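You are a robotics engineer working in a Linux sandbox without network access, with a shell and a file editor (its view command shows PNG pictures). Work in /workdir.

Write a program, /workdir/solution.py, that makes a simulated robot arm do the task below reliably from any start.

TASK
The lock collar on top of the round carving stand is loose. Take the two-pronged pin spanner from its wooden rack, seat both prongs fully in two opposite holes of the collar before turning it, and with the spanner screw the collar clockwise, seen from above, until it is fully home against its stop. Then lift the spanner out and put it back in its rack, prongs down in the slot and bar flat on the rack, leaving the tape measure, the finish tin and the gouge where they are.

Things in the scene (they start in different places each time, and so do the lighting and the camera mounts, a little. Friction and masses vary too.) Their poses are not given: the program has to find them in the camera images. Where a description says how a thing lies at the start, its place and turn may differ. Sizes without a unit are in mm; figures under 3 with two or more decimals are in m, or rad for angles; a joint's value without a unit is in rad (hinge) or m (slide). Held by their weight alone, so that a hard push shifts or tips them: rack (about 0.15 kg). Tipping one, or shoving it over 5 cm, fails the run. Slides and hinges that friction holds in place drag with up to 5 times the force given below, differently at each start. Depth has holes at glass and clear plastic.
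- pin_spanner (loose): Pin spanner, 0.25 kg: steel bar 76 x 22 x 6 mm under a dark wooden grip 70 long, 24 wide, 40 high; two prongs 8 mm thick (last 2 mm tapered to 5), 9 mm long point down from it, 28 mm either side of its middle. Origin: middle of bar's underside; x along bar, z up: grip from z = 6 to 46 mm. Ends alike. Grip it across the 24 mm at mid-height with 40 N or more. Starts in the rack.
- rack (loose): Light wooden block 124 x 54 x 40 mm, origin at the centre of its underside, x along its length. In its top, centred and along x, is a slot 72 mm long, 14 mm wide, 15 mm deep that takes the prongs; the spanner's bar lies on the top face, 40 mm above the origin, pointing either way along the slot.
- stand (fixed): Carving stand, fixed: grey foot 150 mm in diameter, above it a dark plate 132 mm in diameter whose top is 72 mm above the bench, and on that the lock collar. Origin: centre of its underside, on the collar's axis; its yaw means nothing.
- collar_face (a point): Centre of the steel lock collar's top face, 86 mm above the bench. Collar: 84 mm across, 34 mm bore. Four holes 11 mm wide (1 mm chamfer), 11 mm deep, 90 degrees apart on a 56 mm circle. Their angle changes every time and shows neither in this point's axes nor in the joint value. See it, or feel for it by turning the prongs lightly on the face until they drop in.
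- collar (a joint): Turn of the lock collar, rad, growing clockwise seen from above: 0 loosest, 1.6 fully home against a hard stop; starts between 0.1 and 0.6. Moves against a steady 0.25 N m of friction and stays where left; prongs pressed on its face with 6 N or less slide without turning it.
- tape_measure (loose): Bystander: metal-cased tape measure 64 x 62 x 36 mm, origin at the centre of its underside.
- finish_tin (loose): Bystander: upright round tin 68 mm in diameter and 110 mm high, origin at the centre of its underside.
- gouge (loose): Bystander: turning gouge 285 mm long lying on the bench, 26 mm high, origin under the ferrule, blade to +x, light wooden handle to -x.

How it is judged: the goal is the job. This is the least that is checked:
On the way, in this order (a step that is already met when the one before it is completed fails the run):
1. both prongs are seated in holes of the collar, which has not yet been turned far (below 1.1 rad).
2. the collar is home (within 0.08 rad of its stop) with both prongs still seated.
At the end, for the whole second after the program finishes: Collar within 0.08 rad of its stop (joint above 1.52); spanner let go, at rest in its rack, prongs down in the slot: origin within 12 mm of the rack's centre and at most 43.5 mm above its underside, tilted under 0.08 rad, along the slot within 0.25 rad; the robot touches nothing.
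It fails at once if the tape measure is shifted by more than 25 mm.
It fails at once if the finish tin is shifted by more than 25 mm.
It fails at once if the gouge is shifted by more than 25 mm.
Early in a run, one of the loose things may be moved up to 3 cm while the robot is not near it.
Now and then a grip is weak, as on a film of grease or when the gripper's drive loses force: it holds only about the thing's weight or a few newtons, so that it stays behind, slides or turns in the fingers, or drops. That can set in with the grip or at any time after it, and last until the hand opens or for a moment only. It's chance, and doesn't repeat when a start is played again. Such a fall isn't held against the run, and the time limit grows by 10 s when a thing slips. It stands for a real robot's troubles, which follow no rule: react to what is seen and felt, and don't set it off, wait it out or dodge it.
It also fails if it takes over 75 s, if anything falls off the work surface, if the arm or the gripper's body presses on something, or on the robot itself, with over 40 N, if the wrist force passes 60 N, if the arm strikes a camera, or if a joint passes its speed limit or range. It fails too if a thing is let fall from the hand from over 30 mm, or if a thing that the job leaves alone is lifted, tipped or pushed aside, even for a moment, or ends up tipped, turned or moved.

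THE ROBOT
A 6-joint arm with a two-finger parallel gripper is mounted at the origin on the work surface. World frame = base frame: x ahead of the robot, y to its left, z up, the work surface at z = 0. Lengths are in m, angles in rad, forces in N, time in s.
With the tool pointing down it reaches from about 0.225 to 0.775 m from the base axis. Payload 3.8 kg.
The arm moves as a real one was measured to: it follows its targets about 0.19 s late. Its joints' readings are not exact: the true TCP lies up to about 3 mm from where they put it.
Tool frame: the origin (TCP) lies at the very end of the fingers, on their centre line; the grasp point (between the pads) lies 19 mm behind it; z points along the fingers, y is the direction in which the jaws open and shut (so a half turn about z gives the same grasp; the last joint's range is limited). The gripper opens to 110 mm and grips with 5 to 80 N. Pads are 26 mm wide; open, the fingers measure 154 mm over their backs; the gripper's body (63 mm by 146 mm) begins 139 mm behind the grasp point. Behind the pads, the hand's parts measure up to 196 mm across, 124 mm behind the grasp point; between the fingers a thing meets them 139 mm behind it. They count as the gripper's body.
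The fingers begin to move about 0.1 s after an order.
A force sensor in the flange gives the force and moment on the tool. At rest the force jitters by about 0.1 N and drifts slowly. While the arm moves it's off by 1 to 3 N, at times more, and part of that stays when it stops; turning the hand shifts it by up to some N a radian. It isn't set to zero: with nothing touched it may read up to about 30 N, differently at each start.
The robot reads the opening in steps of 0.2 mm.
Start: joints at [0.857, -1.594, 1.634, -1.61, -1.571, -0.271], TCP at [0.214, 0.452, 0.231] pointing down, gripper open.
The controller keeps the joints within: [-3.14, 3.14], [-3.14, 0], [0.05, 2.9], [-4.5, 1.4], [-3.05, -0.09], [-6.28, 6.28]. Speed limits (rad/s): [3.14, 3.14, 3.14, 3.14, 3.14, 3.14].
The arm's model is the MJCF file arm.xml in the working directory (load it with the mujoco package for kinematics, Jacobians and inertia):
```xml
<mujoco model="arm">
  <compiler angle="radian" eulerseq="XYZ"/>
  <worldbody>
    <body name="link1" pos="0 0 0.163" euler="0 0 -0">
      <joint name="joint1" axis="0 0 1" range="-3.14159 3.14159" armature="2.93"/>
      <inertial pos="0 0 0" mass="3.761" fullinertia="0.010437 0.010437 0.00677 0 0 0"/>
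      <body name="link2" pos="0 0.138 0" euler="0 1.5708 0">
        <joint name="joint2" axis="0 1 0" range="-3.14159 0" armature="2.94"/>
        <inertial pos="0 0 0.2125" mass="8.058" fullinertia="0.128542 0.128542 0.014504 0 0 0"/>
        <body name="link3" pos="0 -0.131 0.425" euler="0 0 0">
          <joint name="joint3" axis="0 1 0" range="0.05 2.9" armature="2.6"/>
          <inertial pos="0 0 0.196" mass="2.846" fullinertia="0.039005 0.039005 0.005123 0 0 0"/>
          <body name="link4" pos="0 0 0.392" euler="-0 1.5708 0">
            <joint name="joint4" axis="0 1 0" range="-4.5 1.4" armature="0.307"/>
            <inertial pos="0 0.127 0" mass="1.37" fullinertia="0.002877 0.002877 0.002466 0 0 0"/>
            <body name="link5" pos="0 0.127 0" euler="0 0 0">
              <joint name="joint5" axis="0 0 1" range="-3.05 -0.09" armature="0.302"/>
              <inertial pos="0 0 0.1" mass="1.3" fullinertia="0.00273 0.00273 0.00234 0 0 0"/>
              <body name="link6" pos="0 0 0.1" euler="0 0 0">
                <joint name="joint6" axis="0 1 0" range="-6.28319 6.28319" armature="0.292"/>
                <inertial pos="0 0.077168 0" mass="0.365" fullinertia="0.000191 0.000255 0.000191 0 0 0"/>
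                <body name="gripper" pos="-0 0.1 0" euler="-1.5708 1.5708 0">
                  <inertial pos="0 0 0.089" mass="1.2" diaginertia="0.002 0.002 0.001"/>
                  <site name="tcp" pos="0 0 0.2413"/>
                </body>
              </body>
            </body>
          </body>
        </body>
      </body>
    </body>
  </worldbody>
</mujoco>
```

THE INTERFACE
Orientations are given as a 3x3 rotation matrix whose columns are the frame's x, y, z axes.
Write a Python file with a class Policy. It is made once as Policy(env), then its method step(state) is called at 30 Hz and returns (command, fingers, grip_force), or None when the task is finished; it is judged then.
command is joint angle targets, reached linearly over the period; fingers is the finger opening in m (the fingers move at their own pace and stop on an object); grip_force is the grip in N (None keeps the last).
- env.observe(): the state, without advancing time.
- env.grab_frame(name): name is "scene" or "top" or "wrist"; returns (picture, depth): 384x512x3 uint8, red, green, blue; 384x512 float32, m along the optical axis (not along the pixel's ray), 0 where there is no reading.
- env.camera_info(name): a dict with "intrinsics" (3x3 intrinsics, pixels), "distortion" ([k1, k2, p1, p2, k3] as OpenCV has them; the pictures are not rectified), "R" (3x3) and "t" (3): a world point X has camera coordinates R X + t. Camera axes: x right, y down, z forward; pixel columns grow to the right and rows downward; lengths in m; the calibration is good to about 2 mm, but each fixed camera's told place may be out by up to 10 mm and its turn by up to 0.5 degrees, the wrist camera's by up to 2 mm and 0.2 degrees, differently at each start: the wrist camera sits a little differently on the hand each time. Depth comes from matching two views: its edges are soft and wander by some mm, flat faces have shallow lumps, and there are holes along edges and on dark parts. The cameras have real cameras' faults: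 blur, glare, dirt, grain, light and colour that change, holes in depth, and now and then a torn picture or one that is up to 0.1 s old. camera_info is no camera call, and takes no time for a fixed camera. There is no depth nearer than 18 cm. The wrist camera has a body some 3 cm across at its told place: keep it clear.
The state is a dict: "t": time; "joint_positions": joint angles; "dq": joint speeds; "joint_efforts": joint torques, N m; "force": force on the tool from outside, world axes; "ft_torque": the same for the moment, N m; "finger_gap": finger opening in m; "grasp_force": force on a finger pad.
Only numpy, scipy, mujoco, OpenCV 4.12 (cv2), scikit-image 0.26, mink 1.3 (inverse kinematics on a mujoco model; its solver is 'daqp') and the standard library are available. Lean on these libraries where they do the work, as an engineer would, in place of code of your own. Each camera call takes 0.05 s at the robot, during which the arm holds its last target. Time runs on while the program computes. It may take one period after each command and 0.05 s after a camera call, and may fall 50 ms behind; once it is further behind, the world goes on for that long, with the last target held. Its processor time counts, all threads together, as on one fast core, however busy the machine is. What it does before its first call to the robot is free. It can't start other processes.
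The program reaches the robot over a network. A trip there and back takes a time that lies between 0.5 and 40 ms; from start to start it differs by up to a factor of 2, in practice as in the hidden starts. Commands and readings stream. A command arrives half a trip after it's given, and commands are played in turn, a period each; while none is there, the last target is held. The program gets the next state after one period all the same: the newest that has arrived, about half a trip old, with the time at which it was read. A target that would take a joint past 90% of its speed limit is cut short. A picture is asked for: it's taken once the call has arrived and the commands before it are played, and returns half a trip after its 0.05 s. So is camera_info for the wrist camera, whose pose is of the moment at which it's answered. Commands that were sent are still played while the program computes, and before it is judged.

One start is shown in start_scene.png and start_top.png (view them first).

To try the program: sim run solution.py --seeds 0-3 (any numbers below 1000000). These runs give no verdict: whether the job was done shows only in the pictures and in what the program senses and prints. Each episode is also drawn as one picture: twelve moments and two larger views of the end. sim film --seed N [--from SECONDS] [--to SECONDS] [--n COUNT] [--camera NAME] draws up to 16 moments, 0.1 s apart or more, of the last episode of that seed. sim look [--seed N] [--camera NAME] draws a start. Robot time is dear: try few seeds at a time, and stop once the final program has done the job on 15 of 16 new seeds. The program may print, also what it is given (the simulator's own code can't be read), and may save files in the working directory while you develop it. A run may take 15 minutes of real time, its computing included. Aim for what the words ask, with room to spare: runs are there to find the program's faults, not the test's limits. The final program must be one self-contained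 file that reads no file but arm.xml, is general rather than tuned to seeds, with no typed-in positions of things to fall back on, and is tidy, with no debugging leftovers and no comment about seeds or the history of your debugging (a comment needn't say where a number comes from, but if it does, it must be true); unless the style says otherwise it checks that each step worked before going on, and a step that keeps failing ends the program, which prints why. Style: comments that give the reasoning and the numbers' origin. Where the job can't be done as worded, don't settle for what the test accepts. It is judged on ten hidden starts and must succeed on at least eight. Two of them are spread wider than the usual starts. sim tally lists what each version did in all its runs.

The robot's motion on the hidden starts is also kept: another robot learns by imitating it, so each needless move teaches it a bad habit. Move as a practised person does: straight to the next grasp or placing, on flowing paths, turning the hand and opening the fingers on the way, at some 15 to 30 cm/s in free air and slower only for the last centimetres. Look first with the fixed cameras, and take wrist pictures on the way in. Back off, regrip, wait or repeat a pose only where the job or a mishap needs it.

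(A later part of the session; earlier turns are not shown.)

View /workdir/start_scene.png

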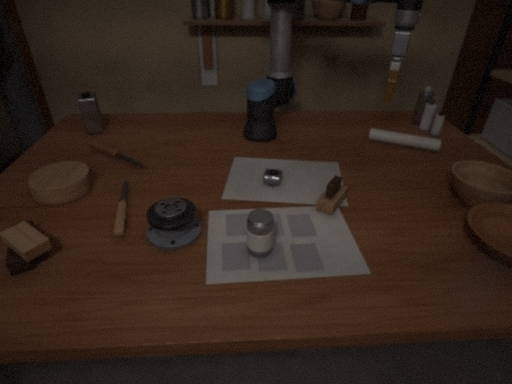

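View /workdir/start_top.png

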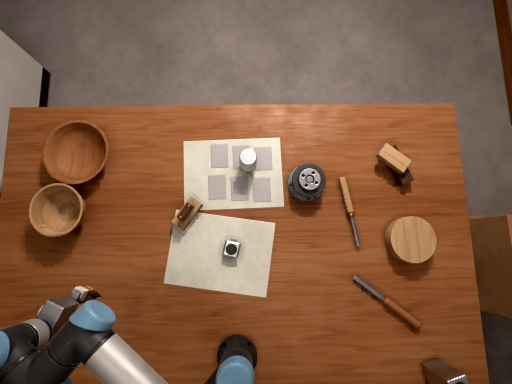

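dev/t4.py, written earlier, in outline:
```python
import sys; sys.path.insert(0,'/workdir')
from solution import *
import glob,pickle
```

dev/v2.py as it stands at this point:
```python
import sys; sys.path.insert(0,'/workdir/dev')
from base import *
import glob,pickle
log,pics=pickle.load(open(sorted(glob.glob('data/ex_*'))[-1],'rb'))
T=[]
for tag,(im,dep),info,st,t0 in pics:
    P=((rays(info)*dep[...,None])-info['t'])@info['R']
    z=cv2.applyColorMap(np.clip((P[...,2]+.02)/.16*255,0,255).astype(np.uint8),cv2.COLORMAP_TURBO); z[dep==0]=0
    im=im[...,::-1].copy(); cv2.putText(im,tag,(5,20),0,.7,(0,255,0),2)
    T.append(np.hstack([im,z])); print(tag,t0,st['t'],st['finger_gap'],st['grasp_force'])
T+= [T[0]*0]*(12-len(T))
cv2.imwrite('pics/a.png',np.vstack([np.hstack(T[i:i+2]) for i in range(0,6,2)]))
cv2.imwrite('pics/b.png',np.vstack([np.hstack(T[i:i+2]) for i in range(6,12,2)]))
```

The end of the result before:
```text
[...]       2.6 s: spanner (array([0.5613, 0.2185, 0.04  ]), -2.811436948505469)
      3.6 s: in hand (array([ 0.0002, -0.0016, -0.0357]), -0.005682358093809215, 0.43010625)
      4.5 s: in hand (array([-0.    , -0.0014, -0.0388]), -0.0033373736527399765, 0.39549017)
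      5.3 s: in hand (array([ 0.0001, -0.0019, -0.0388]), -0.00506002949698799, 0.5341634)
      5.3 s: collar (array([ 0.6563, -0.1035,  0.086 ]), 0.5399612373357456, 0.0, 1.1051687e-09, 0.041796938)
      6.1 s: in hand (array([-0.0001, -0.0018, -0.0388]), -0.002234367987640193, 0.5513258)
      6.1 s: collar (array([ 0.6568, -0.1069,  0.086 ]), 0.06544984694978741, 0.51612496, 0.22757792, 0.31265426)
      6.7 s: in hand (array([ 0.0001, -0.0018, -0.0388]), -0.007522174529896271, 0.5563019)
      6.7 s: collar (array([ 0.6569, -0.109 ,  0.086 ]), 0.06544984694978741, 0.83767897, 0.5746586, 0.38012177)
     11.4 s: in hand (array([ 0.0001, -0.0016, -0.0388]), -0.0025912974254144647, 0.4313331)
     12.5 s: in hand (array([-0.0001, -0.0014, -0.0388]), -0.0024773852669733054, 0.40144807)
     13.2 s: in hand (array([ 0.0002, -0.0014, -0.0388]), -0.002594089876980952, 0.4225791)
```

```bash
cd /workdir; cat > dev/dips.py <<'E'
import glob,pickle,numpy as np,sys
for f in sorted(glob.glob('data/run_*.pkl'))[-int(sys.argv[1]):]:
    d=pickle.load(open(f,'rb')); out=[]; last=None; on=False
    for st,r,pose in d['log']:
        if r is None or r[1]>0: on=False; continue
        if st['grasp_force']>70: on=True
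        k=(round(st['grasp_force']/5)*5)
        if on and k!=last and (k<75 or (last or 80)<75): out.append(f"{st['t']:.2f}:{k}")
        last=k if on else None
    print(f[5:],' '.join(out))
E
python dev/dips.py 15
cat > dev/drop.py <<'E'
import mujoco,numpy as np,collections
xml='''<mujoco><option timestep="0.001" cone="elliptic"/><default><geom friction="0.5 0.005 0.0001" solref="0.005 1"/></default><worldbody><geom type="plane" size="2 2 1"/>
<geom type="cylinder" size=".075 .006" pos="0.4 0 .006"/><geom type="cylinder" size=".04 .03" pos="0.4 0 .03"/><geom type="cylinder" size=".066 .008" pos="0.4 0 .064"/><geom type="cylinder" size=".042 .007" pos="0.4 0 .079"/>
<body pos="0 0 .1"><freejoint/><geom type="box" size=".038 .011 .003" pos="0 0 .003" mass="%g"/><geom type="box" size=".035 .012 .02" pos="0 0 .026" mass="%g"/>
<geom type="capsule" size=".004 .003" pos=".028 0 -.002" mass=".004"/><geom type="capsule" size=".004 .003" pos="-.028 0 -.002" mass=".004"/></body>
<body pos="0 0 .02"><freejoint/><geom type="box" size=".062 .027 .0125" pos="0 0 -.0075" mass=".1"/><geom type="box" size=".062 .01 .0075" pos="0 .017 .0125" mass=".025"/><geom type="box" size=".062 .01 .0075" pos="0 -.017 .0125" mass=".025"/></body></worldbody></mujoco>'''
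rng=np.random.default_rng(0)
for mb in (.04,.15):
  m=mujoco.MjModel.from_xml_string(xml%(mb,.242-mb)); C=collections.defaultdict(collections.Counter)
  for i in range(600):
    d=mujoco.MjData(m); x=rng.uniform(0,.4) if i%3==0 else (.4-abs(rng.normal(0,.02)) if i%3==1 else abs(rng.normal(0,.03))); v=.26*min(1,np.sqrt(min(x,.4-x,1)/.07)) if x<.4 else 0
    a=np.pi/2+rng.uniform(-.8,.8); q=np.zeros(4); mujoco.mju_euler2Quat(q,np.array([rng.normal(0,.03),rng.normal(0,.15),a]),'XYZ')
    d.qpos[:7]=[x,0,.114,*q]; d.qpos[10:14]=[np.cos(a/2),0,0,np.sin(a/2)]; d.qvel[:6]=[v,0,-.2,*rng.normal(0,1,3)]
    mujoco.mj_step(m,d,1800); R=d.xmat[1].reshape(3,3); up=R[2]; z=d.xipos[1][2]; p=d.xipos[1]
    k='side' if abs(up[1])>.98 else 'side-tilt' if abs(up[1])>.7 else 'upright' if up[2]>.9 else 'upside' if up[2]<-.9 else 'end' if abs(up[0])>.9 else 'other'
    w='stand' if z>.07 and x>.2 else 'rack' if z>.04 else 'bench'+('-nearstand' if np.hypot(p[0]-.4,p[1])<.12 else '')
    C[i%3][k+'@'+w]+=1
  for k in C: print(mb,['carry','stand','rack'][k],C[k].most_common())
E
python dev/drop.py
cat > dev/inj.py <<'E'
exec(open('/workdir/dev/rec.py').read())
Base=Policy
class Policy(Base):
    """Test rig: opens the fingers once during the carry."""
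    n=0; fired=None
    def step(s,st):
        r=Base.step(s,st); p=s.p
        if r is None: return r
        if s.fired is None and p.holding and np.linalg.norm(p.motion.pose[:2]-p.rack[:2])>.17: s.fired=st['t']; print('INJECT',st['t'])
        if s.fired and st['t']<s.fired+.2: return r[0],.032,r[2]
        if s.fired and st['t']>s.fired+2.6: s.save(); return None
        return r
E
sim run dev/inj.py --seeds 1 | tail -22
```

```text
run_218383_054.pkl 
run_218383_724.pkl 
run_218383_929.pkl 
run_218575_149.pkl 
run_218575_157.pkl 
run_218575_185.pkl 
run_218576_488.pkl 4.67:50 4.70:45 11.22:80
run_218618_778.pkl 5.11:45 5.14:35 5.17:30 10.53:80
run_218618_832.pkl 
run_218620_431.pkl 
run_218645_381.pkl 
run_218664_042.pkl 
run_218695_479.pkl 3.52:25 3.55:15 3.58:10 4.08:0
run_218699_551.pkl 7.20:45 7.23:25 7.27:20 7.30:80
run_218703_022.pkl 
0.04 carry [('side@bench', 125), ('side@bench-nearstand', 25), ('side-tilt@bench-nearstand', 22), ('side@stand', 15), ('upside@bench', 7), ('side-tilt@bench', 2), ('upside@bench-nearstand', 1), ('upright@rack', 1), ('upright@stand', 1), ('other@bench', 1)]
0.04 stand [('side@stand', 95), ('side@bench-nearstand', 67), ('side-tilt@stand', 18), ('side@bench', 9), ('upside@bench-nearstand', 6), ('upright@stand', 3), ('side-tilt@bench-nearstand', 1), ('upside@bench', 1)]
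0.04 rack [('side@bench', 158), ('side@rack', 9), ('upright@rack', 9), ('upside@bench', 9), ('other@bench', 6), ('upright@bench', 4), ('side-tilt@bench', 3), ('end@bench', 2)]
0.15 carry [('side@bench', 125), ('side-tilt@bench-nearstand', 19), ('side@bench-nearstand', 18), ('side@stand', 18), ('upright@stand', 5), ('other@bench', 3), ('side-tilt@bench', 3), ('other@bench-nearstand', 3), ('side@rack', 2), ('upside@bench', 1), ('upright@rack', 1), ('upright@bench-nearstand', 1), ('upright@bench', 1)]
0.15 stand [('side@stand', 179), ('side@bench', 9), ('upright@stand', 6), ('side@bench-nearstand', 2), ('side-tilt@bench-nearstand', 2), ('upright@bench', 1), ('upside@bench-nearstand', 1)]
0.15 rack [('side@bench', 135), ('upright@rack', 17), ('side@rack', 14), ('other@bench', 11), ('upright@bench', 8), ('side-tilt@bench', 6), ('side-tilt@rack', 5), ('upside@bench', 4)]
seed 1: ran (8.3 s)
  peaks (forces smoothed over 0.04 s; joint_speed as a share of its limit): {'wrist_N': 3.87, 'joint_speed': 0.29}
  printed:
    LOG run_219006_724
      0.0 s: top [ 0.0109  0.558  -0.066   0.    ] [0.008  0.458  0.258  3.0107]
      0.0 s: top collar (array([ 0.5554, -0.0655,  0.086 ]), 0.41451569734865323, 4.0, 0.45844314, 0.96807635)
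      1.3 s: spanner (array([0.4664, 0.2489, 0.04  ]), -3.272492347489368)
      2.1 s: view age 0.033 level 0.0012
      2.1 s: spanner (array([0.4639, 0.249 , 0.04  ]), -3.2650849400819606)
      2.1 s: rack (array([0.4674, 0.2489, 0.04  ]), -3.257527579839452, 0.47011867)
      2.1 s: change True [-0.0025  0.0001  0.      0.0074  0.    ]
      2.9 s: closed 0.021736000000000002 81.47492050093206
      3.0 s: in hand (array([-0.0012, -0.0012, -0.0361]), -0.0036375697113803234, 0.4957932)
      3.0 s: z error -0.0026631311283377146 -0.0023278806987004352
      3.9 s: in hand (array([-0.0009,  0.0006, -0.0389]), -0.005066344782041192, 0.3801936)
    INJECT 4.3583
      4.7 s: in hand None
      4.7 s: collar (array([ 0.5668, -0.0748,  0.086 ]), 0.4199698512611356, 4.0, 0.5369623, 0.92200094)
      4.8 s: MISHAP the spanner left the fingers
seed 1 drawn, picture: /workdir/pics/film_26_1.png
1 run
```

```bash
cd /workdir; cat > dev/pv.py <<'E'
import sys; sys.path.insert(0,'/workdir/dev')
from t4 import *
d=pickle.load(open(sorted(glob.glob(f'data/run*{sys.argv[1]}*.pkl'))[-1],'rb')); L=Lens(d['infos']['wrist']); W=[p for p in d['pics'] if p['name']=='wrist']
T=[]
for k in map(int,sys.argv[2:]):
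    p=W[k]; v,it=view(d,p,L); P=(L.rays*p['dep'][...,None])@v.axes.T+v.position
    z=cv2.applyColorMap(np.clip((P[...,2]+.01)/.12*255,0,255).astype(np.uint8),cv2.COLORMAP_TURBO); z[p['dep']==0]=0
    im=p['im'][...,::-1].copy(); cv2.putText(im,'%d %.1f'%(k,p['st']['t']),(5,20),0,.7,(0,255,0),2); T.append(np.hstack([im,z]))
if len(T)%2: T.append(T[0]*0)
cv2.imwrite('pics/a.png',np.vstack([np.hstack(T[i:i+2]) for i in range(0,len(T),2)]))
E
python dev/pv.py 219006_724 2 4 5 6
```

View /workdir/pics/a.png

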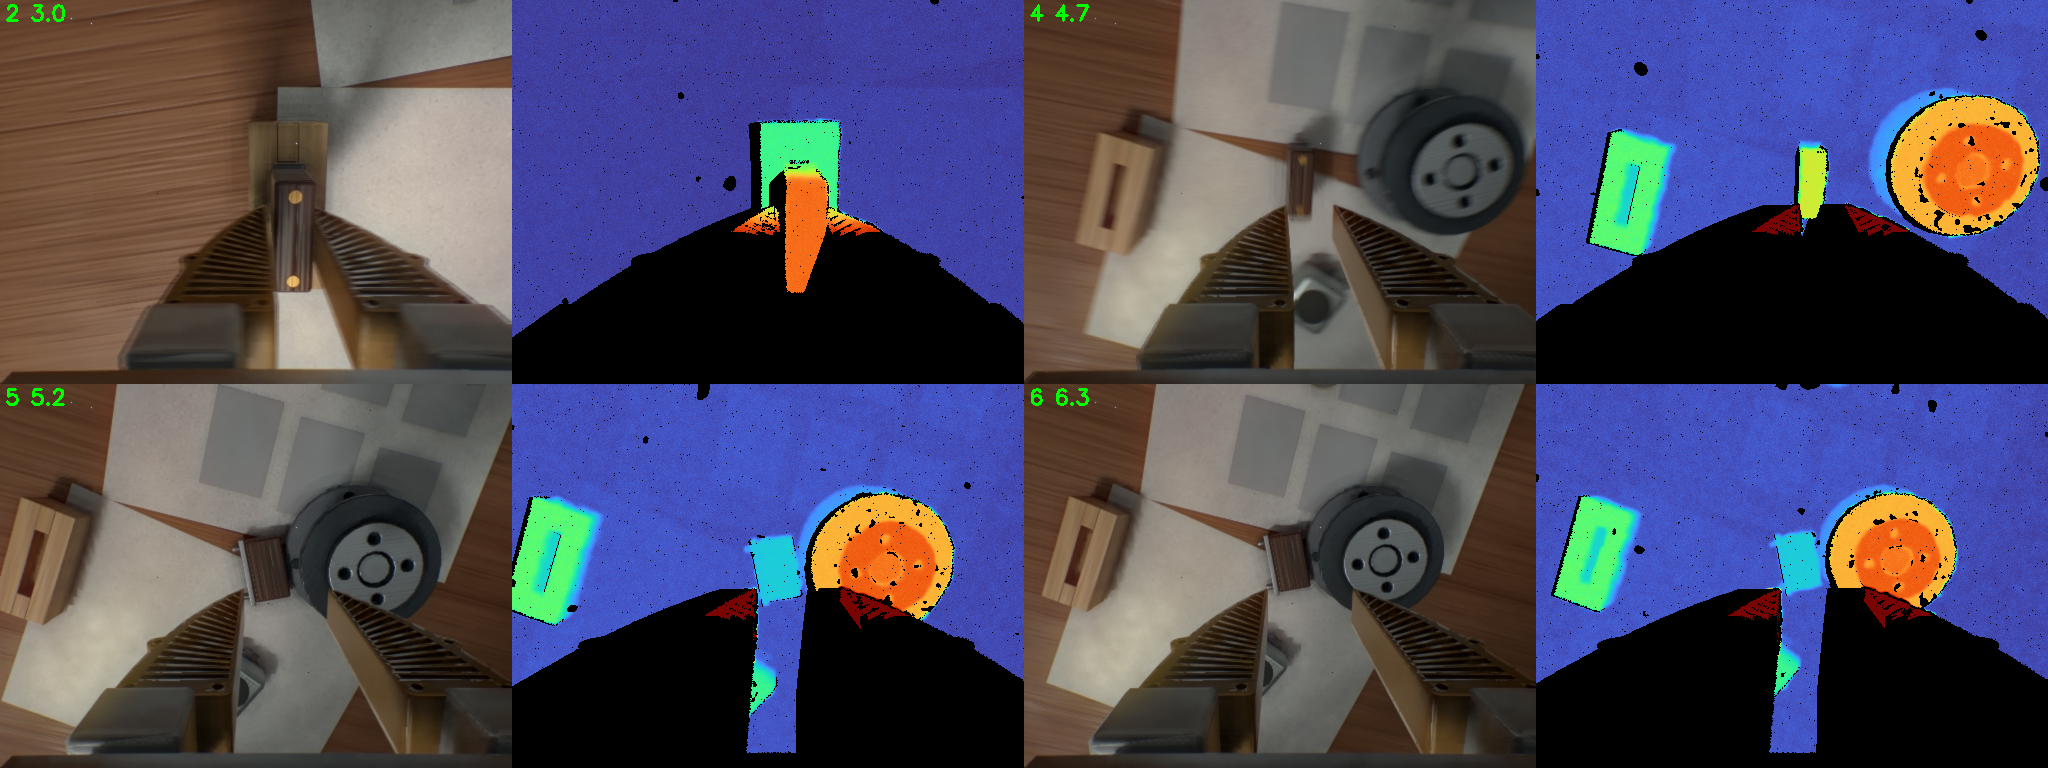

